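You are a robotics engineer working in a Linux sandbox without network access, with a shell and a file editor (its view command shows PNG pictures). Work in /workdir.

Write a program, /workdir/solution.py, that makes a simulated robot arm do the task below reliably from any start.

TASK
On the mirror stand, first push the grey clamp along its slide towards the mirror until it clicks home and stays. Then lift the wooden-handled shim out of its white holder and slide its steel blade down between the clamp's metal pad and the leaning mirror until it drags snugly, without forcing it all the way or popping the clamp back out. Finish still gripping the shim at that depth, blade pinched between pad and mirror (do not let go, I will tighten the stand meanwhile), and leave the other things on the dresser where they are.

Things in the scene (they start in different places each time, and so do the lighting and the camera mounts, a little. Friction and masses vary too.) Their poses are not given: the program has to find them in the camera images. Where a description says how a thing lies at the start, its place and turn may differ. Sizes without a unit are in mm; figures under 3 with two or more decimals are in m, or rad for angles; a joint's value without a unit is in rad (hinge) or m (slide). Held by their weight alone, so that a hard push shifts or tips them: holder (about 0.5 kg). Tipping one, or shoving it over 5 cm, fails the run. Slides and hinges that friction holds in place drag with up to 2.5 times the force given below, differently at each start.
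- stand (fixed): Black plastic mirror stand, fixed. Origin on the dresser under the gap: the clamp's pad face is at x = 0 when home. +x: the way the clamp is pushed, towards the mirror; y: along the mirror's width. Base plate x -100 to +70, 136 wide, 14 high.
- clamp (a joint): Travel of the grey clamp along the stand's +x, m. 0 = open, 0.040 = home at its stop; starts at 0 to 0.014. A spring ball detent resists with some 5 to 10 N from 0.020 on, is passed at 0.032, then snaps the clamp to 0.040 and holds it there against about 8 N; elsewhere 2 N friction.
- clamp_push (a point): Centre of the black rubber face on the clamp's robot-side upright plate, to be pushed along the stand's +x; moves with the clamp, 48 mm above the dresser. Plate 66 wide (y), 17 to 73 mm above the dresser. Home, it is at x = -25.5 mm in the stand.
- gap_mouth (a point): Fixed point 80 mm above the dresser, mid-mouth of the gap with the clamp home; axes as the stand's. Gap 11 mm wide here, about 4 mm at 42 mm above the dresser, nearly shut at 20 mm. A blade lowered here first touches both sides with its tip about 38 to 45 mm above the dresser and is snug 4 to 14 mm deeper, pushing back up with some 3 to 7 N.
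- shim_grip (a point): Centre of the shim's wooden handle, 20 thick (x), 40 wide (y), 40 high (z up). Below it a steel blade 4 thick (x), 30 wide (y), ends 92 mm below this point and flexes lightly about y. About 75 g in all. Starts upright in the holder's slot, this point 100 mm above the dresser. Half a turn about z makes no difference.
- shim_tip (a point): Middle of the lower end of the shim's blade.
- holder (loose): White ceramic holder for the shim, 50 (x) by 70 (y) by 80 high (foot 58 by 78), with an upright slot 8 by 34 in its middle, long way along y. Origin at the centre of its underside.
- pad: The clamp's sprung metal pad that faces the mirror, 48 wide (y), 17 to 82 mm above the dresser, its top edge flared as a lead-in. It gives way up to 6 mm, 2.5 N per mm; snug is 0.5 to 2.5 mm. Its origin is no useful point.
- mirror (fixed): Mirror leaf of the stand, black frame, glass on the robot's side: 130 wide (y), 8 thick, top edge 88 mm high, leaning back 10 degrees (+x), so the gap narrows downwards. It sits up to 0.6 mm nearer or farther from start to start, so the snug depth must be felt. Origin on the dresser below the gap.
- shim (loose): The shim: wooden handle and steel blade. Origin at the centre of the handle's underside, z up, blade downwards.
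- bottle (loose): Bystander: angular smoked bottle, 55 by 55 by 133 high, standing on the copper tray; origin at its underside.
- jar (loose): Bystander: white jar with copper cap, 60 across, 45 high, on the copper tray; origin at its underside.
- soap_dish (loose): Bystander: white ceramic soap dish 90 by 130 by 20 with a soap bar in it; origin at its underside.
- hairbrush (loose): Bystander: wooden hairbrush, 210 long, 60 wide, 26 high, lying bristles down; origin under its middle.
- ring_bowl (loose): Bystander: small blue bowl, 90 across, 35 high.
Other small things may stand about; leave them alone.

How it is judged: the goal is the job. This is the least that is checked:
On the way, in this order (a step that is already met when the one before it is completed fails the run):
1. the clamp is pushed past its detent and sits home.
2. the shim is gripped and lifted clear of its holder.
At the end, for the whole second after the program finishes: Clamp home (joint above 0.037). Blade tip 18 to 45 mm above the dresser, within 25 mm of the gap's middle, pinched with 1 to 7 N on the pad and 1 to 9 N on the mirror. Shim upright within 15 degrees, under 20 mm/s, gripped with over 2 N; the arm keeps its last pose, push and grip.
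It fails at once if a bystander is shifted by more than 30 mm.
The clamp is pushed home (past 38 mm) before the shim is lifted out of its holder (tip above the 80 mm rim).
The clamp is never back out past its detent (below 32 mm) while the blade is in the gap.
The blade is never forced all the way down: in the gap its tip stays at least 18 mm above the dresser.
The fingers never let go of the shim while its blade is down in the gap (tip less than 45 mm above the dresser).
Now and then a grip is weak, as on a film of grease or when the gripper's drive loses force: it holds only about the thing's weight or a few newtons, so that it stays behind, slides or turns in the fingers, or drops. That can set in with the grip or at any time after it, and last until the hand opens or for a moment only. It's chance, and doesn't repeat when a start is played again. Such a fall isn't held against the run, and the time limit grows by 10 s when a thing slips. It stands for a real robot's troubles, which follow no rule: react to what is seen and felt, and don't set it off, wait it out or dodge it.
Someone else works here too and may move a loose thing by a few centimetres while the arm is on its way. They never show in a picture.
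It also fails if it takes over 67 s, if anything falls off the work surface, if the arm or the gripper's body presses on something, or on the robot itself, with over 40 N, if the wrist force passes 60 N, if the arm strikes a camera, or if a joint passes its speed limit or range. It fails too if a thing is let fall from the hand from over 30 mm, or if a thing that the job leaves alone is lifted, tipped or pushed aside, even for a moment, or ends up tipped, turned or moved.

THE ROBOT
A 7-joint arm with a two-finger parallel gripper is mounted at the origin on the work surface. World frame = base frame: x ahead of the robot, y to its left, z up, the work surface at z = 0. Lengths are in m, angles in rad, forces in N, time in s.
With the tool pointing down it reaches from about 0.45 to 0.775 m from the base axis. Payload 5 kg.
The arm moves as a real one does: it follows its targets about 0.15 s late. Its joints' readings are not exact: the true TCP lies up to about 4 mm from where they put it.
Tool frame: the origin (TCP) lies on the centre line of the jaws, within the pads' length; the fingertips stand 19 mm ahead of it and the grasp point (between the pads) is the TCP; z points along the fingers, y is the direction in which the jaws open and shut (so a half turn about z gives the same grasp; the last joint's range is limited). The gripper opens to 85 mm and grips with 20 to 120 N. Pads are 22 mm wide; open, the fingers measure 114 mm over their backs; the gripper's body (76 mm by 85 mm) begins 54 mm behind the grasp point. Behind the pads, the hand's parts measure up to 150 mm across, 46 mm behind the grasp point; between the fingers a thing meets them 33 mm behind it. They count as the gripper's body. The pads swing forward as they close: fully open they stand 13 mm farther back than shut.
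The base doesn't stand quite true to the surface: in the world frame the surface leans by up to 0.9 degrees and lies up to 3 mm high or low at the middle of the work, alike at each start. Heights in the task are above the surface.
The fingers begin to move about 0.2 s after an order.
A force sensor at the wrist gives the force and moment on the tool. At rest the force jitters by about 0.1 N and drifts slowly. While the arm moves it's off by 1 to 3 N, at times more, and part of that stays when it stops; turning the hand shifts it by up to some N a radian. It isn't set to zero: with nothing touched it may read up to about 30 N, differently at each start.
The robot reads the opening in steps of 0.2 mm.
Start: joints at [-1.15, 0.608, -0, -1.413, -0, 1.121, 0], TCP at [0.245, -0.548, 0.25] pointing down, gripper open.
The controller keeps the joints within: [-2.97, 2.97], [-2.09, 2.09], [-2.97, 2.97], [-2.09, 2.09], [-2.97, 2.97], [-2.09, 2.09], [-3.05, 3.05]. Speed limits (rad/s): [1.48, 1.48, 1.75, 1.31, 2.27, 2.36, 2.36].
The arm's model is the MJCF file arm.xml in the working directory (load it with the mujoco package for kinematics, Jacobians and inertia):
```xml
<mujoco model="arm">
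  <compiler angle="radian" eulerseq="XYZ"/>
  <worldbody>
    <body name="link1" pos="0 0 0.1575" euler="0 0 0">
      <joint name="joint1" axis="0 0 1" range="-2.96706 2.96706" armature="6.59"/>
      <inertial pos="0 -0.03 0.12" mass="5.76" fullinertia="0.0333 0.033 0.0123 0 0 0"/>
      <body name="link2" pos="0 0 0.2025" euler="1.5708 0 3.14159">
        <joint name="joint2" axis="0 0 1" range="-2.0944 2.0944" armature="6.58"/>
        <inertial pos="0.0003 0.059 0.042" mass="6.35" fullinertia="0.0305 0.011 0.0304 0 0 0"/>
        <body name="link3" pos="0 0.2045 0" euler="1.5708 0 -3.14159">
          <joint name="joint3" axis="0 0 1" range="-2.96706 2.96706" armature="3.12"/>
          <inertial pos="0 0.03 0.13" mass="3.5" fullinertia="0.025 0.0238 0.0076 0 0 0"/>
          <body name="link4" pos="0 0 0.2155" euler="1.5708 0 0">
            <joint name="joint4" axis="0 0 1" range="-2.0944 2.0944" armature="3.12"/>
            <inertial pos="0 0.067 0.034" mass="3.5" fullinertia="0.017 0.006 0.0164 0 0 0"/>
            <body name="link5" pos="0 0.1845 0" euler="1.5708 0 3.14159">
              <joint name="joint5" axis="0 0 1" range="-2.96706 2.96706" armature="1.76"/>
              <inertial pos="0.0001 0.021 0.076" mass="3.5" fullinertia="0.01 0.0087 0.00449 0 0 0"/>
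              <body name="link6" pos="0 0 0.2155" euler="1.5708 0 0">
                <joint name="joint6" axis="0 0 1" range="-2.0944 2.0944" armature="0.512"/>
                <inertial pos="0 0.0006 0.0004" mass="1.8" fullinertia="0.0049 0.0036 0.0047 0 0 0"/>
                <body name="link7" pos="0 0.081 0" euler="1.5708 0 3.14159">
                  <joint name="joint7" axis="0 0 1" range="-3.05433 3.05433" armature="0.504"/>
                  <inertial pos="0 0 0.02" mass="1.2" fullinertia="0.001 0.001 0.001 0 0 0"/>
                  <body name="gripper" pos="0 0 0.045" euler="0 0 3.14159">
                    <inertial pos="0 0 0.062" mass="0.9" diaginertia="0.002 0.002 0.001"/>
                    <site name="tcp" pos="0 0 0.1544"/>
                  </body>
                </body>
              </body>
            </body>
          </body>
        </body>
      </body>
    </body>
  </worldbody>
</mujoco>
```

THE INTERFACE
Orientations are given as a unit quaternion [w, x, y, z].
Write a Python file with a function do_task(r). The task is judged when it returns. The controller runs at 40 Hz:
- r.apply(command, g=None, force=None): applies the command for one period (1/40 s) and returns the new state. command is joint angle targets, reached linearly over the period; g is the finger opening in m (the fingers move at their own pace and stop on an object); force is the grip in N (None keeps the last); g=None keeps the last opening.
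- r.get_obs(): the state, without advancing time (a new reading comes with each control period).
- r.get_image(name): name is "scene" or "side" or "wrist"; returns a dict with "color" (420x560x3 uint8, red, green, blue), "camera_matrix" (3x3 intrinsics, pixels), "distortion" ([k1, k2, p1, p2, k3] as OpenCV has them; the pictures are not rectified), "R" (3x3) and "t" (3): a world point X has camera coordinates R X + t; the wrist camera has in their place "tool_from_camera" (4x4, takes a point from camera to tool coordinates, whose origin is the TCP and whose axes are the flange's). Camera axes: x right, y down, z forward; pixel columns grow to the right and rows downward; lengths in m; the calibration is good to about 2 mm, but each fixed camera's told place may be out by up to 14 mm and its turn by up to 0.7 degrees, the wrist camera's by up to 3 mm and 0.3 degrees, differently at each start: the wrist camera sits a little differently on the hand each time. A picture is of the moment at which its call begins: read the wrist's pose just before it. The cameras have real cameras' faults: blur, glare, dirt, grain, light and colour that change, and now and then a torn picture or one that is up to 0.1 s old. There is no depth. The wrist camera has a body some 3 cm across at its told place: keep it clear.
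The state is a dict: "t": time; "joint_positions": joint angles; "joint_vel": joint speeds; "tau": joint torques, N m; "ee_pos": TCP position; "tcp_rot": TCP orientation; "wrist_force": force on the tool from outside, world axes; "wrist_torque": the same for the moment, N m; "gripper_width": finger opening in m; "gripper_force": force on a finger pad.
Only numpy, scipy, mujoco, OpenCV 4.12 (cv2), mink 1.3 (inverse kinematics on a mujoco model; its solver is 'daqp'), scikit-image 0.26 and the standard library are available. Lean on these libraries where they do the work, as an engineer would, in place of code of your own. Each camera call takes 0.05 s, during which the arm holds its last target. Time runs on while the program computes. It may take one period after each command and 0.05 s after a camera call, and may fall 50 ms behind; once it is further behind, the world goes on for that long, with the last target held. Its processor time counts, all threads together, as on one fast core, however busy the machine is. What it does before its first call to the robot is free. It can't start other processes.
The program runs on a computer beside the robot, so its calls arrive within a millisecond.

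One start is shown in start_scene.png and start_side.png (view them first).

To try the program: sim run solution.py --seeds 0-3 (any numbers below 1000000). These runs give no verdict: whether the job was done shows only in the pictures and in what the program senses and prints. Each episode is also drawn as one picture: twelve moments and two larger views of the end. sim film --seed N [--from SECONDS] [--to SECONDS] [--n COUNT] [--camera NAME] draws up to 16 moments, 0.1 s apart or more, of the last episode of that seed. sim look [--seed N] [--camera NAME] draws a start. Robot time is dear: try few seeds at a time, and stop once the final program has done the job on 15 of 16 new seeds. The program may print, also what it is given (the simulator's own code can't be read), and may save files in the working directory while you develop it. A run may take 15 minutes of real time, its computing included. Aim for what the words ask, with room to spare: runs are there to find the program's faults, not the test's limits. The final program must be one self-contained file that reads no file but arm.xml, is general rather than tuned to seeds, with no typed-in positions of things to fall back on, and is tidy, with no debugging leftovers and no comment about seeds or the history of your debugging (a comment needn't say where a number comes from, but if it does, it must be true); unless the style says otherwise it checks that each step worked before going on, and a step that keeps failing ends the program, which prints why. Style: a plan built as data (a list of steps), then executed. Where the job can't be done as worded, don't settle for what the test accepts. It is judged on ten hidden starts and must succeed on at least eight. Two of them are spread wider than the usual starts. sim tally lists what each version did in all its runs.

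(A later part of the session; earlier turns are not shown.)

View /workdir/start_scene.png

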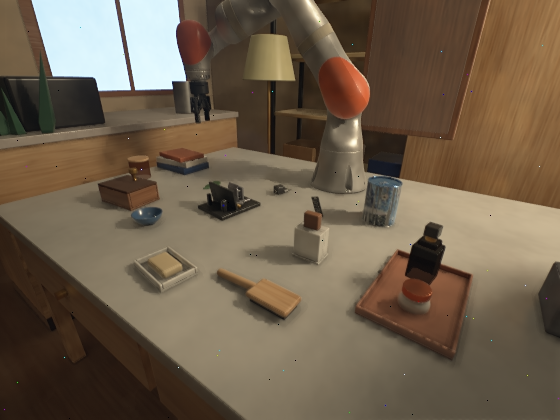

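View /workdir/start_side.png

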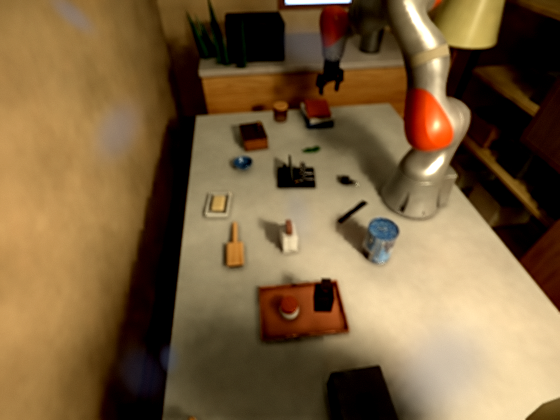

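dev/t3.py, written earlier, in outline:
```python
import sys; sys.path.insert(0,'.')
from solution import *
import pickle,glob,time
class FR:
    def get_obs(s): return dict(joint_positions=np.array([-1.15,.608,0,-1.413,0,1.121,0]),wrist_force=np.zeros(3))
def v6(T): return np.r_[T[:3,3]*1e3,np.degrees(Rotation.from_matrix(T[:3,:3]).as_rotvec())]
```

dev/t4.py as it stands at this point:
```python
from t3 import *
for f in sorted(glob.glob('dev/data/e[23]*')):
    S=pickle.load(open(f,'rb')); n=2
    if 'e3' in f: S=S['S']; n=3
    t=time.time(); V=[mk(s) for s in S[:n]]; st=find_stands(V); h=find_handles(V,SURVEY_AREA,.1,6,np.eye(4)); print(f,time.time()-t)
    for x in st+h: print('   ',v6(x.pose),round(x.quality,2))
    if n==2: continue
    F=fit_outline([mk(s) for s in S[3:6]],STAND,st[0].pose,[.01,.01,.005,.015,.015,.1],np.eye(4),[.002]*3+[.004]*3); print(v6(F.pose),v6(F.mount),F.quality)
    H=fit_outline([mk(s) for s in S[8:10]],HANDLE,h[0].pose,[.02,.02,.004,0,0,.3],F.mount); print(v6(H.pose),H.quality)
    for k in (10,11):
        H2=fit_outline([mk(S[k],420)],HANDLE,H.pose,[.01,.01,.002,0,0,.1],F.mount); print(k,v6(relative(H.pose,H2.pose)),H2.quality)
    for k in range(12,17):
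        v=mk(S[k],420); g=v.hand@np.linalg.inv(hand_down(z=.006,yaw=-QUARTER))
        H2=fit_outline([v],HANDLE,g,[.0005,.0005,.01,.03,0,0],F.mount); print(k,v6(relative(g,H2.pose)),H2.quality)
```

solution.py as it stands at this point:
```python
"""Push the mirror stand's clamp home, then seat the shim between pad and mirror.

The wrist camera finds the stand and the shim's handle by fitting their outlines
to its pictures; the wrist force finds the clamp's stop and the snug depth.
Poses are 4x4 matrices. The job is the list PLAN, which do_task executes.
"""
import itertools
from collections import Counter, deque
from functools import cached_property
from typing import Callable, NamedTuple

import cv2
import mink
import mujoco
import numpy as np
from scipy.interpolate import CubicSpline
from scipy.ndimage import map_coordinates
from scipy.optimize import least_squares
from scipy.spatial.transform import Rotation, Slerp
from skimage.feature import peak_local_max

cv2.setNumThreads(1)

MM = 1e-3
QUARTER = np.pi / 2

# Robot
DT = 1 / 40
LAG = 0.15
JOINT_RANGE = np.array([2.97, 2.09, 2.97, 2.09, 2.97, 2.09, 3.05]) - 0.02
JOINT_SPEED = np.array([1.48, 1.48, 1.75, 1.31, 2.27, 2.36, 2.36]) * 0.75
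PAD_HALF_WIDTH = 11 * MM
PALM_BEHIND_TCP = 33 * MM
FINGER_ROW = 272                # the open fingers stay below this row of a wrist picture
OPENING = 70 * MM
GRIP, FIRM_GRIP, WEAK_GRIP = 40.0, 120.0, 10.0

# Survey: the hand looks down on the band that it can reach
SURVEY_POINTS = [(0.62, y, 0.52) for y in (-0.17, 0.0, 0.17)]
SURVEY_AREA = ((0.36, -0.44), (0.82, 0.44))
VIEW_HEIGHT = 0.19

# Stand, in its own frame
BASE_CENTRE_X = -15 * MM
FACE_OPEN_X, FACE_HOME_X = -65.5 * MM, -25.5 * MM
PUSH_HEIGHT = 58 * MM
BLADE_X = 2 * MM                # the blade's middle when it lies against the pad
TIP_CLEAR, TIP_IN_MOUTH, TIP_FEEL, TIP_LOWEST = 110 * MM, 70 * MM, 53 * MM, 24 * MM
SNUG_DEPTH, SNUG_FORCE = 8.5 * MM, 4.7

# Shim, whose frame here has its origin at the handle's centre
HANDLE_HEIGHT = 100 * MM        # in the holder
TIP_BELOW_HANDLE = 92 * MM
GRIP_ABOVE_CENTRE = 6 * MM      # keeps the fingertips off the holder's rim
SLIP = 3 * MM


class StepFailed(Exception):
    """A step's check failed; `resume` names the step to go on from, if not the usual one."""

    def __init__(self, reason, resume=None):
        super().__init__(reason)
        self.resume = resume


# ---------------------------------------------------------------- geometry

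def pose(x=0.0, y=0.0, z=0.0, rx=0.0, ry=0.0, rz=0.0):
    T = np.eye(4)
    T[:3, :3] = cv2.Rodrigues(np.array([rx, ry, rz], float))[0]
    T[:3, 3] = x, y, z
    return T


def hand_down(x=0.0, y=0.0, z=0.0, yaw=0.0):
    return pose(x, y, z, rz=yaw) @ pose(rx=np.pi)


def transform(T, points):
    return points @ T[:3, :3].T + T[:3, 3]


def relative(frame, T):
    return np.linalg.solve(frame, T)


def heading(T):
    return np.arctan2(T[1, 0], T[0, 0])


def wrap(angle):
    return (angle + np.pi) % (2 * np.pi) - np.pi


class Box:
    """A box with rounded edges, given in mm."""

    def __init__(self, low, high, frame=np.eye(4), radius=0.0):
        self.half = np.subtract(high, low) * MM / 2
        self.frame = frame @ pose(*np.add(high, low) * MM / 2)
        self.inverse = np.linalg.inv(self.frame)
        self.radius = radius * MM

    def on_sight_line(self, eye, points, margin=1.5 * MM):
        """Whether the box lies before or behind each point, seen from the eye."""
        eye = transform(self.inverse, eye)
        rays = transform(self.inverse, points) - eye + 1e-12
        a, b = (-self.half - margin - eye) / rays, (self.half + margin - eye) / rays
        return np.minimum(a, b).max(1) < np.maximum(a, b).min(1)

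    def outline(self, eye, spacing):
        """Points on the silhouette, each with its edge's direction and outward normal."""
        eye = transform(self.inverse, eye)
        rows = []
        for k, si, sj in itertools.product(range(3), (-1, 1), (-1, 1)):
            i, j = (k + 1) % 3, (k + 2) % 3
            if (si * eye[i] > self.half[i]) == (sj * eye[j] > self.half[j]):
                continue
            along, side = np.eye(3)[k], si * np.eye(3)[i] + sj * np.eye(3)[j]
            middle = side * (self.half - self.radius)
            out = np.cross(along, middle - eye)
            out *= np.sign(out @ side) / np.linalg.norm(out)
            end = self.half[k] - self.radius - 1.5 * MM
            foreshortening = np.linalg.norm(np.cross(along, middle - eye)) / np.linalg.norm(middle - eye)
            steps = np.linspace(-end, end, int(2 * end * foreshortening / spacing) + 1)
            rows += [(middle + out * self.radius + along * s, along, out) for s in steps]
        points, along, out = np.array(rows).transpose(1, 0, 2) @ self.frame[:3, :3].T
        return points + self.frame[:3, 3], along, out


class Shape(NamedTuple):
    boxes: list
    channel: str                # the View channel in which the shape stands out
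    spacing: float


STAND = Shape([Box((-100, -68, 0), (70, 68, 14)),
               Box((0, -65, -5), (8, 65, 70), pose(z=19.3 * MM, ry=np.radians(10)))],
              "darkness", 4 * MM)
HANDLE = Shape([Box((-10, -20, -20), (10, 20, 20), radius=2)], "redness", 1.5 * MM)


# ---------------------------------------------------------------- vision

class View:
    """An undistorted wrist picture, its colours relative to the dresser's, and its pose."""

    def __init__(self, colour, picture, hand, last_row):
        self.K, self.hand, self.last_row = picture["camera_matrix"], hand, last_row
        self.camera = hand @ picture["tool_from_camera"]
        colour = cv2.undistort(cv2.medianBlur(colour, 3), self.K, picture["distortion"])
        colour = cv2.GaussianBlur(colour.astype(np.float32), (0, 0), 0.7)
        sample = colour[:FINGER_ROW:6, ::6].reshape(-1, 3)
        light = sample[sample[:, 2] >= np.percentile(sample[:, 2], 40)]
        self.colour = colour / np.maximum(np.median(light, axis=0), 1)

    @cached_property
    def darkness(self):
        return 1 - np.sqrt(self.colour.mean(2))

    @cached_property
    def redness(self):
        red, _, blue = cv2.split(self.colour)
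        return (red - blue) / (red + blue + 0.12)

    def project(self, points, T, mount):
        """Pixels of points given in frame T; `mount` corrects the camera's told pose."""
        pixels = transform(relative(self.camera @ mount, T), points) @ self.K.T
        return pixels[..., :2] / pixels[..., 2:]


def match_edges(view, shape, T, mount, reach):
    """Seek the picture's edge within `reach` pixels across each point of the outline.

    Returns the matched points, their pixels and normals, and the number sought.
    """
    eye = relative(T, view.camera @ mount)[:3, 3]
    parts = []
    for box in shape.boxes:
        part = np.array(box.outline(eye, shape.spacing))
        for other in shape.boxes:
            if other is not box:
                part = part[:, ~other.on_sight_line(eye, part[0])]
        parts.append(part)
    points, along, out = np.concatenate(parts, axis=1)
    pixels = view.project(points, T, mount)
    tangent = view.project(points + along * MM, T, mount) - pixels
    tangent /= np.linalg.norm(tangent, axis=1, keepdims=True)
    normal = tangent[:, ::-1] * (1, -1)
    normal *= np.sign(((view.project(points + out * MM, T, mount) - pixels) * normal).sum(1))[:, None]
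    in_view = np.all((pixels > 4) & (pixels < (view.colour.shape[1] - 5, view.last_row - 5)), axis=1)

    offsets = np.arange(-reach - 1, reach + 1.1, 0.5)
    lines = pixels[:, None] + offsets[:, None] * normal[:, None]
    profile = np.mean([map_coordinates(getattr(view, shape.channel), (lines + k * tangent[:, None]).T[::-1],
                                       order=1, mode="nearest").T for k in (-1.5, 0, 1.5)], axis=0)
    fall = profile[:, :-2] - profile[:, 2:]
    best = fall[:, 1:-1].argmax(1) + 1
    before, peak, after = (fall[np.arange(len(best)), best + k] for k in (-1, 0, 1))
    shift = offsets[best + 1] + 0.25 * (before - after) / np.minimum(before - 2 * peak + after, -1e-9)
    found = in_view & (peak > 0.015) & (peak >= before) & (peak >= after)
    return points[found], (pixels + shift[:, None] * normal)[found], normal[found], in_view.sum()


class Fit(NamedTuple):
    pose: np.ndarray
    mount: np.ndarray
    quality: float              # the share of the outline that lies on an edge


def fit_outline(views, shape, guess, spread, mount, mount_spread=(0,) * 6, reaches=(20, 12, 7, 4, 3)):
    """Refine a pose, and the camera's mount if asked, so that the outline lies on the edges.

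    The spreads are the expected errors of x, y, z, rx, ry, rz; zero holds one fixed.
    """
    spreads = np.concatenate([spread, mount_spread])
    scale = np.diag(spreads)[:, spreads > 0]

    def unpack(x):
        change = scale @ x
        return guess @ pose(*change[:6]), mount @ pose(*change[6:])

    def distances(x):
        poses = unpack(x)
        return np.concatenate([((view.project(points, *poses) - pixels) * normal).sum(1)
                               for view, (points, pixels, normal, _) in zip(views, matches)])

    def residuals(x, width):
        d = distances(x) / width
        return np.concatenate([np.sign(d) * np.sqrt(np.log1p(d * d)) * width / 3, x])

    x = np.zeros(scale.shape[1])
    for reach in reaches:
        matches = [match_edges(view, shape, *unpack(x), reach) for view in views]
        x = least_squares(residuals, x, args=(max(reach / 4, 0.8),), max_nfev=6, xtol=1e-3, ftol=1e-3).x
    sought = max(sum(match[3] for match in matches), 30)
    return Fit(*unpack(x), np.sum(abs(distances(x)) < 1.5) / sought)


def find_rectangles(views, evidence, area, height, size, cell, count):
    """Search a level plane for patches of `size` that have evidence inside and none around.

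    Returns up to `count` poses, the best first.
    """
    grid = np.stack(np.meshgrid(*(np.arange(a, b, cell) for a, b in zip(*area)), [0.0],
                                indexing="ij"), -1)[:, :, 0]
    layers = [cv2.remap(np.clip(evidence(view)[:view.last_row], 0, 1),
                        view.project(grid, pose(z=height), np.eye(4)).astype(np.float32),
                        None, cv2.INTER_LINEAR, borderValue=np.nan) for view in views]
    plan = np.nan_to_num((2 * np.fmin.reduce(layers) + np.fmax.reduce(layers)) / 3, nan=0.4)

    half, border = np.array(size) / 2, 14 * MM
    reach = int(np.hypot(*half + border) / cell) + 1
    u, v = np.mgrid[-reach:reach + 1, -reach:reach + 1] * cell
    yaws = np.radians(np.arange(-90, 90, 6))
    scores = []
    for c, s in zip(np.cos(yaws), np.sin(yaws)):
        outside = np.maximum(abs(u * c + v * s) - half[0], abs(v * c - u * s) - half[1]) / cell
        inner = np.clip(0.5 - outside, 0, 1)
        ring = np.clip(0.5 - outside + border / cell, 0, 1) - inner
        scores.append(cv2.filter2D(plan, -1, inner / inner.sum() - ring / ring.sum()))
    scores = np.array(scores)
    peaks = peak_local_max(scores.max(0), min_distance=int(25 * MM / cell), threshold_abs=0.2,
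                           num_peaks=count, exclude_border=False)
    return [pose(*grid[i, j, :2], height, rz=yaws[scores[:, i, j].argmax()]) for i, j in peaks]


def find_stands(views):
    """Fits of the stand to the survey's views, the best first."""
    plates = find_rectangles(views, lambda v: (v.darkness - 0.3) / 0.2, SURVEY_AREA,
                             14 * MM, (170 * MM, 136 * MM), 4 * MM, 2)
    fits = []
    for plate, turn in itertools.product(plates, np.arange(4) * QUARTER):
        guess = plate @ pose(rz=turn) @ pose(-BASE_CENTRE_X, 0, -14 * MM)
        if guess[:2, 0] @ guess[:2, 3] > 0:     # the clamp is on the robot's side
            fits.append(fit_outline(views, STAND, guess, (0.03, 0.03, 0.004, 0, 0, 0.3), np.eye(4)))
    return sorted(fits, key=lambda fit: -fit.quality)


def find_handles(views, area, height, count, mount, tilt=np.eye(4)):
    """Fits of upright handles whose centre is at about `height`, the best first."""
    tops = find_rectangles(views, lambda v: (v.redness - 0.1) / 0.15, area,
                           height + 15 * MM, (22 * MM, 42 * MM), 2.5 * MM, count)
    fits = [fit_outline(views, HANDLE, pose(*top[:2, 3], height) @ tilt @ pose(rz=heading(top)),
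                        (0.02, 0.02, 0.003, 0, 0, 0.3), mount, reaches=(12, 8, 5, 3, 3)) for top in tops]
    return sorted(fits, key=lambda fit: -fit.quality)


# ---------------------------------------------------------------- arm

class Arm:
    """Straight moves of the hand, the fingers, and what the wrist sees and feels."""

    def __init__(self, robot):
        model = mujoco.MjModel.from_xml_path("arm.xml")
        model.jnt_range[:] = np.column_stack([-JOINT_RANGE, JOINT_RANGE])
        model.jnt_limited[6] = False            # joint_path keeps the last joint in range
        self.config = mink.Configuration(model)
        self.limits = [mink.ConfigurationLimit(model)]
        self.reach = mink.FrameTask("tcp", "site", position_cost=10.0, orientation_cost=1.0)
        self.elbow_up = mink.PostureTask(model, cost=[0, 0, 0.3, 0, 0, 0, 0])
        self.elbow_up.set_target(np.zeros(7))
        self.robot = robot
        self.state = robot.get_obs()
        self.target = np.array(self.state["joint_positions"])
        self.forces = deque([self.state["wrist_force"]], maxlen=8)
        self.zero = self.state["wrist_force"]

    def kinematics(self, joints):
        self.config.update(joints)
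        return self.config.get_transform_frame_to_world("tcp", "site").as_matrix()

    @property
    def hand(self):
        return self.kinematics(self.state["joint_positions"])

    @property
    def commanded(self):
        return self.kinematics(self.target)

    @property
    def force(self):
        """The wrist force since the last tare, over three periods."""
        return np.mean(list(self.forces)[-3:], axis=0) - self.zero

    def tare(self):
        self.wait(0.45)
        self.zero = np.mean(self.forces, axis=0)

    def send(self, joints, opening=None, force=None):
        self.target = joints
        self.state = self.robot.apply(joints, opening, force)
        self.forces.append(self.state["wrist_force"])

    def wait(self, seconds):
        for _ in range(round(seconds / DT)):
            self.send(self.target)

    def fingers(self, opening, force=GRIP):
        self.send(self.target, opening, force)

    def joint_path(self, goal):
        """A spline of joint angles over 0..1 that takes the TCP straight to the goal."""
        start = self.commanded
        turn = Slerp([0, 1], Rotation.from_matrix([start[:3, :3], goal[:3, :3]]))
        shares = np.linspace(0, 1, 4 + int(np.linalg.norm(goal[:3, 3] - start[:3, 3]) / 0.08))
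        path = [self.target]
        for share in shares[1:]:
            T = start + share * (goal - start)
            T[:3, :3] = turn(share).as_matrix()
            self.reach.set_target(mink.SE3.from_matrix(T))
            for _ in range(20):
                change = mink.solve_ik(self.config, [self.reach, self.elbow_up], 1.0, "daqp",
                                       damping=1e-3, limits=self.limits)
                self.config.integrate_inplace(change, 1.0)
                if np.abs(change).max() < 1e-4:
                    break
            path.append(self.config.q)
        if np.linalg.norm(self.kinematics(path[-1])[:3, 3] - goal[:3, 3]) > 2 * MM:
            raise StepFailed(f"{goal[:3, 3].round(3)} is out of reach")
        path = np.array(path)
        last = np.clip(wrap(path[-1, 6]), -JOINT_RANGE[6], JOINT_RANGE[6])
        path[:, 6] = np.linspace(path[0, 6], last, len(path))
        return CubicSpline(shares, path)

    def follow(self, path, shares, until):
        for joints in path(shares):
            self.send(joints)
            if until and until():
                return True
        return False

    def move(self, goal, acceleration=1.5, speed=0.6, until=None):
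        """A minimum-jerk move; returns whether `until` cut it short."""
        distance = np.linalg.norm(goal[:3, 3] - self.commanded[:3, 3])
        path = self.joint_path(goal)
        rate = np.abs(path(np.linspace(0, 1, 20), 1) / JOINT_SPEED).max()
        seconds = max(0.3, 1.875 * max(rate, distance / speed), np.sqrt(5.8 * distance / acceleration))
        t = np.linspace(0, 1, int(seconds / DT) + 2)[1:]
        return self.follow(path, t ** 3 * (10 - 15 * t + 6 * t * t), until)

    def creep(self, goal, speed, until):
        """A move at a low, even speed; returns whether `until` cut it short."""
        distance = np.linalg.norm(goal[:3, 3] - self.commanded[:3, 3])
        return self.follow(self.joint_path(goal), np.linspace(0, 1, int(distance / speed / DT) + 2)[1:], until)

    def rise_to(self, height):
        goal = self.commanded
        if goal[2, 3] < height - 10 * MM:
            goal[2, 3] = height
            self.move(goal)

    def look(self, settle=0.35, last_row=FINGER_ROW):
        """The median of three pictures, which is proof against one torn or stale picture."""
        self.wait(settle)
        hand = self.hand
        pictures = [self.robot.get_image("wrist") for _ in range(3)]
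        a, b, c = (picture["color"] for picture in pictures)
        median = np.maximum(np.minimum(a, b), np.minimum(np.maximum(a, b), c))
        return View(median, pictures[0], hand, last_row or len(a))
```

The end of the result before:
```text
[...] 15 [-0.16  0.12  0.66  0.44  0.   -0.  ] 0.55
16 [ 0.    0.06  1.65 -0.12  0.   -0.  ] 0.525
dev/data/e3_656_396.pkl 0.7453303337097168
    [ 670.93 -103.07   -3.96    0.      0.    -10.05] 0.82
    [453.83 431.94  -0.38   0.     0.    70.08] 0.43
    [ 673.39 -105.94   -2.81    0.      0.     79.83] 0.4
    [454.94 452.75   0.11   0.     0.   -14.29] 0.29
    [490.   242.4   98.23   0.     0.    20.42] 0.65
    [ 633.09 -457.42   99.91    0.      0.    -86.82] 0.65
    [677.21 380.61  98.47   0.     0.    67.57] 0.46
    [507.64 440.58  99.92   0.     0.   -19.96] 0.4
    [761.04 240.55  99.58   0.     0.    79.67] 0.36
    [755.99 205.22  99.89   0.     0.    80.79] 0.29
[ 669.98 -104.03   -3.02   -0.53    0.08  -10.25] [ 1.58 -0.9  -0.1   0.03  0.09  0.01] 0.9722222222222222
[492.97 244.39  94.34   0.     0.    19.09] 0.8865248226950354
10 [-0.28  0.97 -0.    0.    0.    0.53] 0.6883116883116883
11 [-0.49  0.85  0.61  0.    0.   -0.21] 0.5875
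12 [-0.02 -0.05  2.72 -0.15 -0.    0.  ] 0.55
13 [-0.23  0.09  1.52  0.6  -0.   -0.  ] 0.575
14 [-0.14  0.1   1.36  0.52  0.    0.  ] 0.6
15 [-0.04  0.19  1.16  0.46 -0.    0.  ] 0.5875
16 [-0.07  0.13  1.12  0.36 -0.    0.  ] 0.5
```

```bash
cd /workdir; python - <<'EOF'
s=open('solution.py').read()
s=s.replace('''    offsets = np.arange(-reach - 1, reach + 1.1, 0.5)''','''    offsets = np.arange(-reach - 3, reach + 3.1, 0.5)''')
s=s.replace('''    fall = profile[:, :-2] - profile[:, 2:]
    best = fall[:, 1:-1].argmax(1) + 1
    before, peak, after = (fall[np.arange(len(best)), best + k] for k in (-1, 0, 1))
    shift = offsets[best + 1] + 0.25 * (before - after) / np.minimum(before - 2 * peak + after, -1e-9)
    found = in_view & (peak > 0.015) & (peak >= before) & (peak >= after)
''','''    fall = -np.gradient(profile, axis=1)
    each, best = np.arange(len(fall)), fall[:, 6:-6].argmax(1) + 6
    before, peak, after = (fall[each, best + k] for k in (-1, 0, 1))
    shift = offsets[best] + 0.25 * (before - after) / np.minimum(before - 2 * peak + after, -1e-9)
    inside, outside = profile[each, best - 6], profile[each, best + 6]
    found = in_view & (peak >= before) & (peak >= after) & (inside > shape.level) & (inside - outside > 0.08)
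''')
s=s.replace('''    spacing: float
''','''    level: float                # the least value that the shape has there
    spacing: float              # of the points on its outline
''').replace('"darkness", 4 * MM','"darkness", 0.3, 4 * MM').replace('"redness", 1.5 * MM','"redness", 0.12, 1.5 * MM')
s=s.replace('''    Returns up to `count` poses, the best first.''','''    Returns up to `count` pairs of pose and score.''')
s=s.replace('''    return [pose(*grid[i, j, :2], height, rz=yaws[scores[:, i, j].argmax()]) for i, j in peaks]''','''    return [(pose(*grid[i, j, :2], height, rz=yaws[scores[:, i, j].argmax()]), scores[:, i, j].max())
            for i, j in peaks]


def ranked(scored_fits):
    return [fit for fit, score in sorted(scored_fits, key=lambda pair: -pair[0].quality * pair[1])]''')
s=s.replace("for plate, turn in","for (plate, score), turn in").replace('''            fits.append(fit_outline(views, STAND, guess, (0.03, 0.03, 0.004, 0, 0, 0.3), np.eye(4)))
    return sorted(fits, key=lambda fit: -fit.quality)''','''            fits.append((fit_outline(views, STAND, guess, (0.03, 0.03, 0.004, 0, 0, 0.3), np.eye(4)), score))
    return ranked(fits)''')
s=s.replace('''    fits = [fit_outline(views, HANDLE, pose(*top[:2, 3], height) @ tilt @ pose(rz=heading(top)),
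                        (0.02, 0.02, 0.003, 0, 0, 0.3), mount, reaches=(12, 8, 5, 3, 3)) for top in tops]
    return sorted(fits, key=lambda fit: -fit.quality)''','''    return ranked((fit_outline(views, HANDLE, pose(*top[:2, 3], height) @ tilt @ pose(rz=heading(top)),
                               (0.02, 0.02, 0.003, 0, 0, 0.3), mount, reaches=(12, 8, 5, 3, 3)), score)
                  for top, score in tops)''')
open('solution.py','w').write(s)
EOF
sed -i 's/^from t3 import \*/from t3 import *\nimport solution\n_r=solution.ranked\ndef rk(x):\n    x=list(x); print([(round(float(a.quality),2),round(float(b),2)) for a,b in x]); return _r(x)\nsolution.ranked=rk/; s/for x in st+h/for x in st[:1]+h[:1]/' dev/t4.py
OMP_NUM_THREADS=1 python dev/t4.py
```

```text
[(0.65, 0.66), (0.92, 0.66), (0.64, 0.42), (0.65, 0.42)]
[(0.89, 0.7), (0.67, 0.54), (0.38, 0.49), (0.32, 0.43), (0.34, 0.43), (0.42, 0.37)]
dev/data/e2_520_372.pkl 0.5568490028381348
    [ 526.36 -126.38   -3.06    0.      0.      8.74] 0.92
    [515.68  90.51  97.44   0.     0.     2.01] 0.89
[(0.44, 0.57), (0.5, 0.57), (0.38, 0.35), (0.46, 0.35)]
[(0.83, 0.81), (0.52, 0.63), (0.53, 0.51), (0.43, 0.49), (0.22, 0.45), (0.21, 0.44)]
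dev/data/e2_520_616.pkl 0.5481648445129395
    [512.52 127.68  -2.17   0.     0.    -4.24] 0.5
    [543.06 -55.11  99.71   0.     0.   -12.3 ] 0.83
[(0.85, 0.63), (0.51, 0.63), (0.23, 0.3), (0.21, 0.3)]
[(0.86, 0.78), (0.53, 0.61), (0.34, 0.43), (0.23, 0.4), (0.32, 0.38), (0.47, 0.34)]
dev/data/e2_540_720.pkl 0.6164069175720215
    [553.96 219.89  -2.3    0.     0.   -15.62] 0.85
    [ 525.23 -178.72   99.21    0.      0.    -22.26] 0.86
[(0.79, 0.73), (0.13, 0.73), (0.64, 0.34), (0.17, 0.34)]
[(0.66, 0.64), (0.44, 0.59), (0.45, 0.54), (0.58, 0.51), (0.31, 0.42), (0.38, 0.31)]
dev/data/e2_656_400.pkl 0.614581823348999
    [ 671.04 -102.59   -2.42    0.      0.    -10.09] 0.79
    [748.81 240.38 100.     0.     0.    -8.2 ] 0.66
[(0.64, 0.61), (0.15, 0.61), (0.4, 0.28), (0.31, 0.28)]
[(0.77, 0.79), (0.51, 0.55), (0.23, 0.55), (0.44, 0.54), (0.23, 0.5), (0.33, 0.45)]
dev/data/e3_504_616.pkl 0.7353112697601318
    [514.13 127.51  -4.25   0.     0.    -4.37] 0.64
    [543.03 -55.2   99.51   0.     0.   -11.81] 0.77
[517.02 127.61  -2.59  -0.19  -0.12  -4.38] [ 0.48 -0.78  0.05  0.03  0.03  0.  ] 0.8755458515283843
[543.5  -54.67  98.7    0.     0.    -9.45] 0.8943661971830986
10 [-0.5   1.47 -0.06  0.    0.    1.27] 0.9113924050632911
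11 [-0.86  2.62  0.71  0.    0.    1.3 ] 0.6625
12 [-0.08  0.1   2.98  0.37 -0.   -0.  ] 0.2875
13 [-0.25 -0.07  3.13 -0.15  0.    0.  ] 0.225
14 [-0.17 -0.14  2.75 -0.42  0.   -0.  ] 0.35
15 [-0.22  0.04  1.18  0.37 -0.   -0.  ] 0.4
16 [-0.24 -0.02  1.35  0.24 -0.    0.  ] 0.4375
[(0.93, 0.69), (0.47, 0.69), (0.54, 0.38), (0.54, 0.38)]
[(0.74, 0.77), (0.4, 0.53), (0.31, 0.47), (0.38, 0.46), (0.38, 0.44), (0.28, 0.44)]
dev/data/e3_512_368.pkl 0.6907424926757812
    [ 526.41 -126.98   -5.76    0.      0.      8.9 ] 0.93
    [517.05  89.25  97.25   0.     0.    -0.01] 0.74
[ 525.48 -125.77   -4.45   -0.28   -0.07    8.95] [ 0.42  0.92  0.48 -0.1   0.01  0.  ] 0.9741379310344828
[515.89  91.57  95.     0.     0.    -1.7 ] 0.6408450704225352
10 [-0.23  0.44 -0.18  0.    0.    0.44] 0.5324675324675324
11 [-0.5   0.71 -0.01  0.    0.    0.66] 0.45569620253164556
12 [ 0.27  0.14  0.05 -0.05 -0.    0.  ] 0.4430379746835443
13 [0.33 0.31 0.03 0.81 0.   0.  ] 0.5185185185185185
14 [-0.05  0.18  0.53  0.53  0.   -0.  ] 0.4177215189873418
15 [-0.21  0.1   0.59  0.54 -0.    0.  ] 0.5063291139240507
16 [ 0.03  0.05  1.67 -0.13  0.    0.  ] 0.4875
[(0.81, 0.71), (0.36, 0.71), (0.27, 0.39), (0.22, 0.39)]
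[(0.47, 0.76), (0.58, 0.62), (0.37, 0.62), (0.38, 0.54), (0.34, 0.53), (0.25, 0.49)]
dev/data/e3_656_396.pkl 0.7463626861572266
    [ 670.95 -103.05   -3.93    0.      0.    -10.02] 0.81
    [490.41 242.02  98.18   0.     0.    21.55] 0.58
[ 669.96 -104.02   -2.99   -0.54    0.    -10.23] [ 1.55 -0.91 -0.1   0.03  0.1   0.01] 0.9551282051282052
[493.22 244.47  94.7    0.     0.    19.25] 0.7092198581560284
10 [-0.55  1.17 -0.44  0.    0.    0.26] 0.5641025641025641
11 [-0.8   1.13  0.01  0.    0.   -0.3 ] 0.4125
12 [-0.25 -0.08  1.33  0.09  0.    0.  ] 0.2625
13 [-0.18  0.08  1.55  0.58 -0.    0.  ] 0.525
14 [-0.07 -0.02  1.35  0.04  0.   -0.  ] 0.175
15 [ 0.03  0.18  1.28  0.39 -0.   -0.  ] 0.4375
16 [-0.    0.11  1.28  0.35  0.   -0.  ] 0.4
```

```bash
cd /workdir; python - <<'EOF'
s=open('solution.py').read()
s=s.replace("return 1 - np.sqrt(self.colour.mean(2))","red, green, _ = cv2.split(self.colour)\n        return 1 - np.sqrt(0.7 * red + 0.3 * green)")
s=s.replace('''        red, _, blue = cv2.split(self.colour)
        return (red - blue) / (red + blue + 0.12)''','''        red, green, _ = cv2.split(self.colour)
        return 1.5 * (red - green) / (red + green + 0.12)''').replace('"redness", 0.12','"redness", 0.08').replace('outside > 0.08','outside > 0.06').replace('"darkness", 0.3','"darkness", 0.25')
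open('solution.py','w').write(s)
EOF
OMP_NUM_THREADS=1 python dev/t4.py
```

```text
[(0.65, 0.65), (0.93, 0.65), (0.64, 0.33), (0.65, 0.33)]
[(0.97, 0.71), (0.38, 0.51), (0.31, 0.42), (0.37, 0.41), (0.1, 0.36), (0.4, 0.33)]
dev/data/e2_520_372.pkl 0.5469646453857422
    [ 526.53 -126.38   -2.36    0.      0.      8.78] 0.93
    [516.01  90.62  97.89   0.     0.     1.54] 0.97
[(0.22, 0.59), (0.52, 0.59), (0.34, 0.28), (0.18, 0.28)]
[(0.81, 0.81), (0.4, 0.52), (0.27, 0.44), (0.33, 0.38), (0.38, 0.38), (0.21, 0.36)]
dev/data/e2_520_616.pkl 0.5475361347198486
    [512.6  127.64  -2.72   0.     0.    -4.38] 0.52
    [543.08 -55.15 100.32   0.     0.   -10.43] 0.81
[(0.85, 0.63), (0.53, 0.63), (0.21, 0.32), (0.21, 0.32)]
[(0.91, 0.77), (0.43, 0.46), (0.21, 0.45), (0.13, 0.37), (0.37, 0.35), (0.49, 0.34)]
dev/data/e2_540_720.pkl 0.516024112701416
    [554.14 220.1   -1.82   0.     0.   -15.64] 0.85
    [ 525.15 -179.23   99.56    0.      0.    -22.07] 0.91
[(0.79, 0.72), (0.14, 0.72), (0.64, 0.34), (0.17, 0.34)]
[(0.44, 0.52), (0.48, 0.49), (0.42, 0.46), (0.34, 0.37), (0.18, 0.34), (0.22, 0.33)]
dev/data/e2_656_400.pkl 0.6099886894226074
    [ 671.17 -102.65   -1.97    0.      0.    -10.09] 0.79
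    [520.58 309.88 100.49   0.     0.    65.66] 0.48
[(0.7, 0.66), (0.34, 0.66), (0.12, 0.26), (0.05, 0.26)]
[(0.84, 0.81), (0.54, 0.54), (0.42, 0.53), (0.33, 0.44), (0.19, 0.36), (0.29, 0.33)]
dev/data/e3_504_616.pkl 0.7201361656188965
    [513.98 127.53  -4.32   0.     0.    -4.35] 0.7
    [543.5  -55.28  99.79   0.     0.   -10.72] 0.84
[517.01 127.6   -2.33  -0.19  -0.06  -4.41] [ 0.51 -0.75  0.12  0.02  0.03  0.  ] 0.9432314410480349
[543.55 -54.88  99.54   0.     0.    -9.16] 0.9577464788732394
10 [-0.6   1.3  -0.07  0.    0.    0.74] 0.9746835443037974
11 [-0.76  0.87  0.83  0.    0.    0.42] 0.8
12 [-0.17 -0.    3.39  0.13 -0.    0.  ] 0.3875
13 [-0.2  -0.08  3.11 -0.3  -0.    0.  ] 0.4125
14 [-0.25 -0.13  2.87 -0.54  0.   -0.  ] 0.475
15 [-0.37 -0.02  1.73  0.08 -0.    0.  ] 0.525
16 [-0.33 -0.12  2.02  0.13 -0.    0.  ] 0.55
[(0.93, 0.69), (0.48, 0.69), (0.17, 0.34), (0.12, 0.34)]
[(0.85, 0.78), (0.43, 0.54), (0.29, 0.48), (0.38, 0.46), (0.37, 0.43), (0.52, 0.38)]
dev/data/e3_512_368.pkl 0.7132480144500732
    [ 526.64 -126.96   -4.94    0.      0.      8.94] 0.93
    [517.12  90.68  97.55   0.     0.    -0.81] 0.85
[ 525.48 -125.76   -3.96   -0.27   -0.08    8.95] [ 0.41  1.01  0.45 -0.1   0.01  0.01] 0.9806034482758621
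[515.95  91.62  95.58   0.     0.    -1.21] 0.7253521126760564
10 [-0.39  0.7  -0.36  0.    0.    0.55] 0.7142857142857143
11 [-0.6   0.71  0.08  0.    0.    0.72] 0.7468354430379747
12 [ 0.32  0.12  0.66 -0.1  -0.    0.  ] 0.45
13 [ 0.38  0.31  0.5   0.64  0.   -0.  ] 0.4875
14 [ 0.08  0.09  1.77 -0.07  0.   -0.  ] 0.4625
15 [ 0.02  0.06  2.12 -0.19  0.    0.  ] 0.5875
16 [ 0.01  0.05  1.87 -0.06 -0.   -0.  ] 0.5375
[(0.81, 0.71), (0.38, 0.71), (0.36, 0.39), (0.22, 0.39)]
[(0.42, 0.68), (0.78, 0.64), (0.56, 0.55), (0.27, 0.49), (0.25, 0.45), (0.24, 0.37)]
dev/data/e3_656_396.pkl 0.7273471355438232
    [ 671.09 -103.08   -3.34    0.      0.    -10.07] 0.81
    [489.89 243.29  98.61   0.     0.    19.5 ] 0.78
[ 669.96 -104.     -2.69   -0.51    0.06  -10.24] [ 1.54 -0.83 -0.13  0.03  0.1   0.01] 0.9615384615384616
[493.09 244.4   95.26   0.     0.    18.96] 0.8085106382978723
10 [-0.44  1.   -0.15  0.    0.    0.45] 0.7051282051282052
11 [-1.49  2.97 -0.09  0.    0.    2.14] 0.325
12 [ 0.13  0.07  3.4  -0.12  0.   -0.  ] 0.35
13 [ 0.03  0.07  2.9  -0.17 -0.   -0.  ] 0.525
14 [-0.04  0.08  1.84  0.26  0.   -0.  ] 0.5125
15 [-0.02  0.14  1.73  0.26 -0.   -0.  ] 0.5125
16 [ 0.02  0.07  1.81  0.2  -0.   -0.  ] 0.45
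```

```bash
cd /workdir; python - <<'EOF'
s=open('solution.py').read()
s=s.replace('''    def rise_to(self''','''    def halt(self):
        """Stop where the arm is, not at the target that it lags behind."""
        self.send(np.array(self.state["joint_positions"]))

    def rise_to(self''')
s=s.replace('''                           height + 15 * MM, (22 * MM, 42 * MM), 2.5 * MM, count)
''','''                           height + 15 * MM, (22 * MM, 42 * MM), 2.5 * MM, count)
''')
s+='''

# ---------------------------------------------------------------- the job

GRASP = hand_down(z=GRIP_ABOVE_CENTRE, yaw=-QUARTER)    # the hand in the shim's frame


def within_wrist_range(T):
    """T or its half turn, whichever lets the last joint take GRASP there."""
    turn = wrap(np.arctan2(T[1, 3], T[0, 3]) - heading(T))
    return T if np.radians(-100) < turn <= np.radians(80) else T @ pose(rz=np.pi)


def view_of(T, turn):
    """A pose from which the wrist camera looks down on T's origin, clear of the fingers."""
    return hand_down(*T[:2, 3], VIEW_HEIGHT, heading(T) + turn) @ pose(x=-40 * MM)


class Job:
    """What the steps have found out so far."""

    def __init__(self, robot):
        self.arm = Arm(robot)
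        self.mount = np.eye(4)      # correction of the wrist camera's told pose
        self.stand = None
        self.places = []            # where to look for the handle, the likeliest first
        self.shim = None            # where the shim stood before it was lifted
        self.hold = None            # the shim in the hand's frame
        self.hold_seen = None       # the same as the camera last saw it

    def say(self, text):
        print(f"{self.arm.state['t']:5.1f} s  {text}")

    def in_stand(self, T):
        return relative(self.stand, T)[:3, 3]

    def tip_height(self):
        return self.in_stand(self.arm.hand @ self.hold @ pose(z=-TIP_BELOW_HANDLE))[2]

    def hand_for(self, shim):
        return shim @ np.linalg.inv(self.hold)

    def hand_over_gap(self, tip_height):
        return self.hand_for(within_wrist_range(self.stand @ pose(BLADE_X, 0, tip_height + TIP_BELOW_HANDLE)))

    def hand_is_empty(self):
        return self.arm.state["gripper_width"] < 12 * MM

    def grip_is_weak(self):
        return self.arm.state["gripper_force"] < WEAK_GRIP

    def see_hold(self, expected, slides=(0,)):
        """Fit the handle between the fingers, starting from each of the slides along the blade."""
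        view = self.arm.look(settle=0.3, last_row=None)
        fits = [fit_outline([view], HANDLE, view.hand @ expected @ pose(z=slide),
                            (0.0005, 0.0005, 0.01, 0.05, 0, 0), self.mount, reaches=(10, 6, 4, 3))
                for slide in slides]
        best = fits[np.argmax([fit.quality - 4 * abs(slide) for fit, slide in zip(fits, slides)])]
        return relative(view.hand, best.pose) if best.quality > 0.2 else expected

    def slipped(self):
        """Look whether the shim has moved in the fingers; if so, allow for it from now on."""
        seen = self.see_hold(self.hold_seen, np.array([0, -8, 8, -16, 16, -24]) * MM)
        change = relative(self.hold_seen, seen)
        slide, turn = change[2, 3], np.degrees(np.arctan2(change[2, 1], change[1, 1]))
        if abs(slide) < SLIP and abs(turn) < 3:
            return False
        self.say(f"the shim slid {slide / MM:.1f} mm up the fingers and turned {turn:.1f} degrees")
        self.hold, self.hold_seen = self.hold @ change, seen
        return True

    def release(self):
        self.arm.fingers(OPENING)
        self.arm.wait(0.8)

    def require_shim(self):
        """If the shim has left the hand, go and look for it where it could still stand."""
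        if not self.hand_is_empty():
            return
        self.places = [self.shim]
        x, y, _ = self.in_stand(self.arm.hand)
        if np.hypot(x, y) < 40 * MM:
            self.places.insert(0, self.stand @ pose(BLADE_X, y, 38 * MM + TIP_BELOW_HANDLE))
        self.release()
        raise StepFailed("the shim left the fingers", resume="find the shim")


def survey(job):
    job.arm.rise_to(VIEW_HEIGHT)
    views = []
    for point in SURVEY_POINTS:
        job.arm.move(hand_down(*point), acceleration=3.0, speed=0.9)
        views.append(job.arm.look())
    stands = find_stands(views)
    handles = find_handles(views, SURVEY_AREA, HANDLE_HEIGHT, 5, job.mount)
    if not stands or not handles:
        raise StepFailed("the stand or the shim is not in sight")
    job.stand, job.places = stands[0].pose, [fit.pose for fit in handles[:3]]


def measure_stand(job):
    """Views from three sides give the stand's pose and the camera's mount together."""
    views = []
    for turn in (QUARTER, 0, -QUARTER):
        job.arm.move(view_of(job.stand @ pose(BASE_CENTRE_X), turn))
        views.append(job.arm.look())
    fit = fit_outline(views, STAND, job.stand, (0.01, 0.01, 0.005, 0.015, 0.015, 0.1),
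                      np.eye(4), (0.002,) * 3 + (0.004,) * 3)
    if fit.quality < 0.65:
        raise StepFailed(f"only {fit.quality:.0%} of the stand's outline was found")
    job.stand, job.mount = fit.pose, fit.mount
    job.say(f"stand at {fit.pose[:3, 3].round(4)}, {fit.quality:.0%} of its outline found")


def push_clamp(job):
    """Push with the edge of the shut fingers past the detent, then feel for the stop."""
    arm = job.arm

    def fingers_at(face_x, height=PUSH_HEIGHT):
        return job.stand @ hand_down(face_x - PAD_HALF_WIDTH, 0, height)

    def resistance():
        return -arm.force @ job.stand[:3, 0]

    start = FACE_OPEN_X - 7 * MM
    arm.fingers(0.0)
    arm.move(fingers_at(start, 0.125))
    arm.tare()
    if arm.move(fingers_at(start), speed=0.1, until=lambda: arm.force[2] > 10):
        arm.halt()
        arm.rise_to(VIEW_HEIGHT)
        raise StepFailed("the fingers met something behind the clamp")
    arm.tare()
    arm.creep(fingers_at(FACE_HOME_X - 4 * MM), 20 * MM, until=lambda: resistance() > 26)
    arm.wait(0.3)
    stopped = arm.creep(fingers_at(FACE_HOME_X + 4 * MM), 4 * MM, until=lambda: resistance() > 9)
    face_x = job.in_stand(arm.hand)[0] + PAD_HALF_WIDTH
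    arm.move(fingers_at(face_x - 10 * MM))
    arm.fingers(0.0)
    arm.rise_to(VIEW_HEIGHT - 30 * MM)
    if not stopped or abs(face_x - FACE_HOME_X) > 2.5 * MM:
        raise StepFailed(f"the clamp's stop was not felt where it belongs (x = {face_x / MM:.1f} mm)")
    job.say(f"clamp home, its face at x = {face_x / MM:.1f} mm")


def find_shim(job):
    """Look closely at each likely place; the holder may have been moved since."""
    arm = job.arm
    arm.rise_to(VIEW_HEIGHT - 30 * MM)
    arm.fingers(OPENING)
    lean = job.stand @ pose(rz=-heading(job.stand))
    lean[:3, 3] = 0
    for place in job.places:
        place = within_wrist_range(place)
        height = max(job.in_stand(place)[2], HANDLE_HEIGHT)
        in_gap = height > HANDLE_HEIGHT + 15 * MM
        height = transform(job.stand, np.append(job.in_stand(place)[:2], height if in_gap else HANDLE_HEIGHT))[2]
        arm.move(view_of(place, -QUARTER))
        first = arm.look()
        area = (place[:2, 3] - 80 * MM, place[:2, 3] + 80 * MM)
        fits = find_handles([first], area, height, 2, job.mount, lean)
        if not fits or fits[0].quality < 0.35:
            continue
        guess = within_wrist_range(fits[0].pose)
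        arm.move(view_of(guess, -QUARTER) @ pose(y=45 * MM))
        spread = (0.01, 0.01, 0.008, 0, 0.1, 0.1) if in_gap else (0.01, 0.01, 0.002, 0, 0, 0.1)
        fit = fit_outline([first, arm.look()], HANDLE, guess, spread, job.mount, reaches=(10, 6, 4, 3))
        job.places = [guess] + [other for other in job.places if other is not place]
        if fit.quality > 0.5:
            job.shim = pose(*fit.pose[:3, 3]) @ lean @ pose(rz=heading(fit.pose))
            job.say(f"handle at {fit.pose[:3, 3].round(4)}, {fit.quality:.0%} of its outline found")
            return
    raise StepFailed("no upright shim was found")


def grip_shim(job):
    arm = job.arm

    def require_handle_in_place():
        fit = fit_outline([arm.look(last_row=None)], HANDLE, job.shim, (0.01, 0.01, 0.001, 0, 0.02, 0.1), job.mount)
        if fit.quality < 0.25 or np.linalg.norm(fit.pose[:2, 3] - job.shim[:2, 3]) > 5 * MM:
            raise StepFailed("the handle is no longer where it was seen")

    arm.move(job.shim @ pose(z=36 * MM) @ GRASP)
    require_handle_in_place()
    arm.tare(settle=0.2)
    if arm.move(job.shim @ GRASP, speed=0.07, until=lambda: arm.force[2] > 6):
        arm.halt()
        raise StepFailed("the fingers met something beside the handle")
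    require_handle_in_place()
    arm.fingers(0.0)
    for _ in range(round(1.5 / DT)):
        arm.wait(DT)
        if not job.grip_is_weak():
            break
    job.hold = np.linalg.inv(GRASP)
    job.hold_seen = job.see_hold(job.hold)
    width, force = arm.state["gripper_width"], arm.state["gripper_force"]
    if abs(width - 20 * MM) > 3 * MM or job.grip_is_weak():
        job.release()
        raise StepFailed(f"a poor grip, {width / MM:.1f} mm wide with {force:.1f} N")


def lift_shim(job):
    """Check the grip while the slot still guides the blade, then lift it clear."""
    arm = job.arm
    arm.move(job.shim @ pose(z=50 * MM) @ GRASP, acceleration=0.6)
    job.require_shim()
    if job.slipped() or job.grip_is_weak():
        job.require_shim()
        arm.creep(job.hand_for(job.shim), 40 * MM, until=job.hand_is_empty)
        job.release()
        job.places = [job.shim]
        raise StepFailed("the grip did not hold")
    clear = pose(z=TIP_CLEAR - job.tip_height()) @ arm.commanded
    arm.move(clear, acceleration=0.8)
    job.require_shim()


def carry_shim(job):
    arm = job.arm
    arm.move(job.hand_over_gap(TIP_CLEAR), acceleration=1.0)
    job.require_shim()
    arm.move(job.hand_over_gap(TIP_IN_MOUTH), acceleration=0.6)
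    if job.slipped():
        arm.fingers(0.0, FIRM_GRIP)
    job.require_shim()
    if job.grip_is_weak():
        put_back(job)
        raise StepFailed("the fingers lost their force", resume="find the shim")


def put_back(job):
    """Stand the shim where it came from and let go, so that it can be gripped afresh."""
    arm = job.arm
    arm.move(job.hand_over_gap(TIP_CLEAR), acceleration=0.6)
    for aside in np.array([0, 3, -3, 6, -6]) * MM:
        arm.move(job.hand_for(job.shim @ pose(y=aside, z=(100 if aside == 0 else 80) * MM)), acceleration=0.8)
        arm.move(job.hand_for(job.shim @ pose(y=aside, z=78 * MM)), acceleration=0.6)
        job.require_shim()
        arm.tare()
        if not arm.creep(job.hand_for(job.shim @ pose(y=aside, z=66 * MM)), 12 * MM,
                         until=lambda: arm.force[2] > 1.1):
            arm.move(job.hand_for(job.shim @ pose(y=aside, z=2 * MM)), speed=0.1)
            job.release()
            job.places = [job.shim]
            return
        job.slipped()
    raise StepFailed("the blade did not go back into its slot", resume="carry the shim to the gap")


def seat_shim(job):
    """Lower the blade until its depth past first touch and its drag together say snug.

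    Once the shim has slid in the fingers that depth is unsure, and the drag alone decides.
    """
    arm = job.arm
    speed = 5 * MM
    lead = speed * LAG / SNUG_DEPTH
    touch = None

    def drag():
        return arm.force @ job.stand[:3, 2]

    def snug_by_depth_and_drag():
        nonlocal touch
        if drag() < 1.2:
            touch = None
            return False
        if touch is None:
            touch = job.tip_height() + drag() / SNUG_FORCE * SNUG_DEPTH
        return (drag() / SNUG_FORCE + (touch - job.tip_height()) / SNUG_DEPTH) / 2 + lead > 1

    def snug_by_drag():
        return drag() / SNUG_FORCE + lead > 1

    arm.move(job.hand_over_gap(TIP_FEEL), acceleration=0.4)
    arm.tare()
    snug = snug_by_depth_and_drag
    for _ in range(5):
        if not snug():
            arm.creep(job.hand_over_gap(TIP_LOWEST), speed, until=lambda: snug() or job.hand_is_empty())
        slipped = job.slipped()
        job.require_shim()
        if not slipped and 2.8 < drag() < 7.5 and job.tip_height() < 43 * MM:
            past = f", {(touch - job.tip_height()) / MM:.1f} mm past first touch" if touch else ""
            job.say(f"snug: tip {job.tip_height() / MM:.1f} mm high{past}, drag {drag():.1f} N, "
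                    f"grip {arm.state['gripper_force']:.1f} N")
            return
        arm.fingers(0.0, FIRM_GRIP)
        snug, touch = snug_by_drag, None
    reason = f"no snug fit: tip {job.tip_height() / MM:.1f} mm high, drag {drag():.1f} N"
    arm.move(job.hand_over_gap(TIP_IN_MOUTH), speed=0.05)
    raise StepFailed(reason)


class Step(NamedTuple):
    name: str
    run: Callable
    on_failure: str             # the step to go on from
    tries: int


PLAN = [
    Step("survey the dresser", survey, "survey the dresser", 2),
    Step("measure the stand", measure_stand, "survey the dresser", 3),
    Step("push the clamp home", push_clamp, "measure the stand", 3),
    Step("find the shim", find_shim, "find the shim", 3),
    Step("grip the shim", grip_shim, "find the shim", 4),
    Step("lift the shim", lift_shim, "find the shim", 4),
    Step("carry the shim to the gap", carry_shim, "carry the shim to the gap", 3),
    Step("seat the shim", seat_shim, "carry the shim to the gap", 3),
]


def do_task(r):
    job = Job(r)
    names = [step.name for step in PLAN]
    failures = Counter()
    index = 0
    while index < len(PLAN):
        step = PLAN[index]
        try:
            step.run(job)
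            index += 1
        except StepFailed as failure:
            failures[step.name] += 1
            job.say(f"could not {step.name}: {failure}")
            if failures[step.name] >= step.tries:
                job.say(f"giving up after {step.tries} tries")
                return
            index = names.index(failure.resume or step.on_failure)
    job.say("done, holding the shim")
'''
s=s.replace('''    def tare(self):
        self.wait(0.45)''','''    def tare(self, settle=0.45):
        self.wait(settle)''').replace("SLIP = 3 * MM","SLIP = 3.5 * MM").replace("PALM_BEHIND_TCP = 33 * MM\n","")
s=s.replace("    arm.move(fingers_at(face_x - 10 * MM))\n    arm.fingers(0.0)\n","    arm.move(fingers_at(face_x - 10 * MM))\n")
open('solution.py','w').write(s)
EOF
cat > dev/wrap.py <<'EOF'

import pickle, time, traceback
_do=do_task
class _R:
    def __init__(s,r): s.r=r; s.L=[]; s.S=[]; s.n=0; s.tag=''
    def get_obs(s): return s.r.get_obs()
    def apply(s,q,g=None,force=None):
        o=s.r.apply(q,g,force); s.L.append(dict(o,tag=s.tag,cmd=q)); return o
    def get_image(s,n):
        o=s.r.get_obs(); im=s.r.get_image(n); s.S.append(dict(im,obs=o,tag=s.tag)); return im
def do_task(r):
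    R=_R(r); J=[]
    def w(st):
        def f(job): R.tag=st.name; J[:]=[job]; return st.run(job)
        return st._replace(run=f)
    P=list(PLAN); PLAN[:]=[w(s) for s in PLAN]
    try: _do(R)
    finally:
        PLAN[:]=P; j=J[0]; name='dev/data/r_%d_%d.pkl'%(j.stand[0,3]*1000,j.stand[1,3]*1000+500); print(name)
        pickle.dump(dict(L=R.L,S=R.S,stand=j.stand,mount=j.mount,shim=j.shim),open(name,'wb'))
EOF
cat > dev/go.sh <<'EOF'
cd /workdir; cat solution.py dev/wrap.py $2 > dev/logged.py; sim run dev/logged.py --seeds $1
EOF
sh dev/go.sh 8-11
```

```text
seed 8: ran (40.13 s, 0.62 s of it while the program computed)
  peaks (forces smoothed over 0.04 s; joint_speed as a share of its limit): {'wrist_N': 4.59, 'joint_speed': 0.73}
  printed:
     18.2 s  stand at [ 0.4691  0.1126 -0.0032], 89% of its outline found
     20.6 s  could not push the clamp home: [0.387 0.096 0.055] is out of reach
     27.3 s  stand at [ 0.469   0.1125 -0.0032], 95% of its outline found
     29.7 s  could not push the clamp home: [0.387 0.096 0.055] is out of reach
     36.4 s  stand at [ 0.469   0.1125 -0.0032], 90% of its outline found
     38.8 s  could not push the clamp home: [0.387 0.096 0.055] is out of reach
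     38.8 s  giving up after 3 tries
    dev/data/r_469_612.pkl
seed 9: ran (46.68 s, 0.68 s of it while the program computed)
  peaks (forces smoothed over 0.04 s; joint_speed as a share of its limit): {'wrist_N': 17.53, 'joint_speed': 0.74}
  printed:
     18.3 s  stand at [ 5.678e-01 -2.652e-01 -2.000e-04], 87% of its outline found
     27.6 s  clamp home, its face at x = -24.0 mm
     31.4 s  handle at [0.5019 0.0991 0.0978], 58% of its outline found
     45.1 s  snug: tip 32.6 mm high, 8.5 mm past first touch, drag 4.8 N, grip 39.5 N
     45.1 s  done, holding the shim
    dev/data/r_567_234.pkl
seed 10: ran (58.59 s, 0.74 s of it while the program computed)
  peaks (forces smoothed over 0.04 s; joint_speed as a share of its limit): {'wrist_N': 56.08, 'joint_speed': 0.73}
  printed:
     16.7 s  stand at [ 0.6196  0.1207 -0.0061], 89% of its outline found
     25.5 s  clamp home, its face at x = -25.4 mm
     35.1 s  could not find the shim: no upright shim was found
     43.0 s  handle at [ 0.6407 -0.1712  0.0946], 53% of its outline found
     57.0 s  snug: tip 29.7 mm high, 8.1 mm past first touch, drag 5.0 N, grip 40.0 N
     57.0 s  done, holding the shim
    dev/data/r_619_620.pkl
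seed 11: ran (45.37 s, 0.72 s of it while the program computed)
  peaks (forces smoothed over 0.04 s; joint_speed as a share of its limit): {'wrist_N': 15.69, 'joint_speed': 0.74}
  printed:
     17.2 s  stand at [ 0.6381 -0.1098 -0.0042], 91% of its outline found
     26.1 s  clamp home, its face at x = -25.0 mm
     30.0 s  handle at [0.6499 0.2204 0.0943], 94% of its outline found
     43.8 s  snug: tip 31.2 mm high, 9.0 mm past first touch, drag 4.8 N, grip 42.2 N
     43.8 s  done, holding the shim
    dev/data/r_638_390.pkl
seed 8 drawn, picture: /workdir/pics/film_12_8.png
seed 9 drawn, picture: /workdir/pics/film_12_9.png
seed 10 drawn, picture: /workdir/pics/film_12_10.png
seed 11 drawn, picture: /workdir/pics/film_12_11.png
4 run
```

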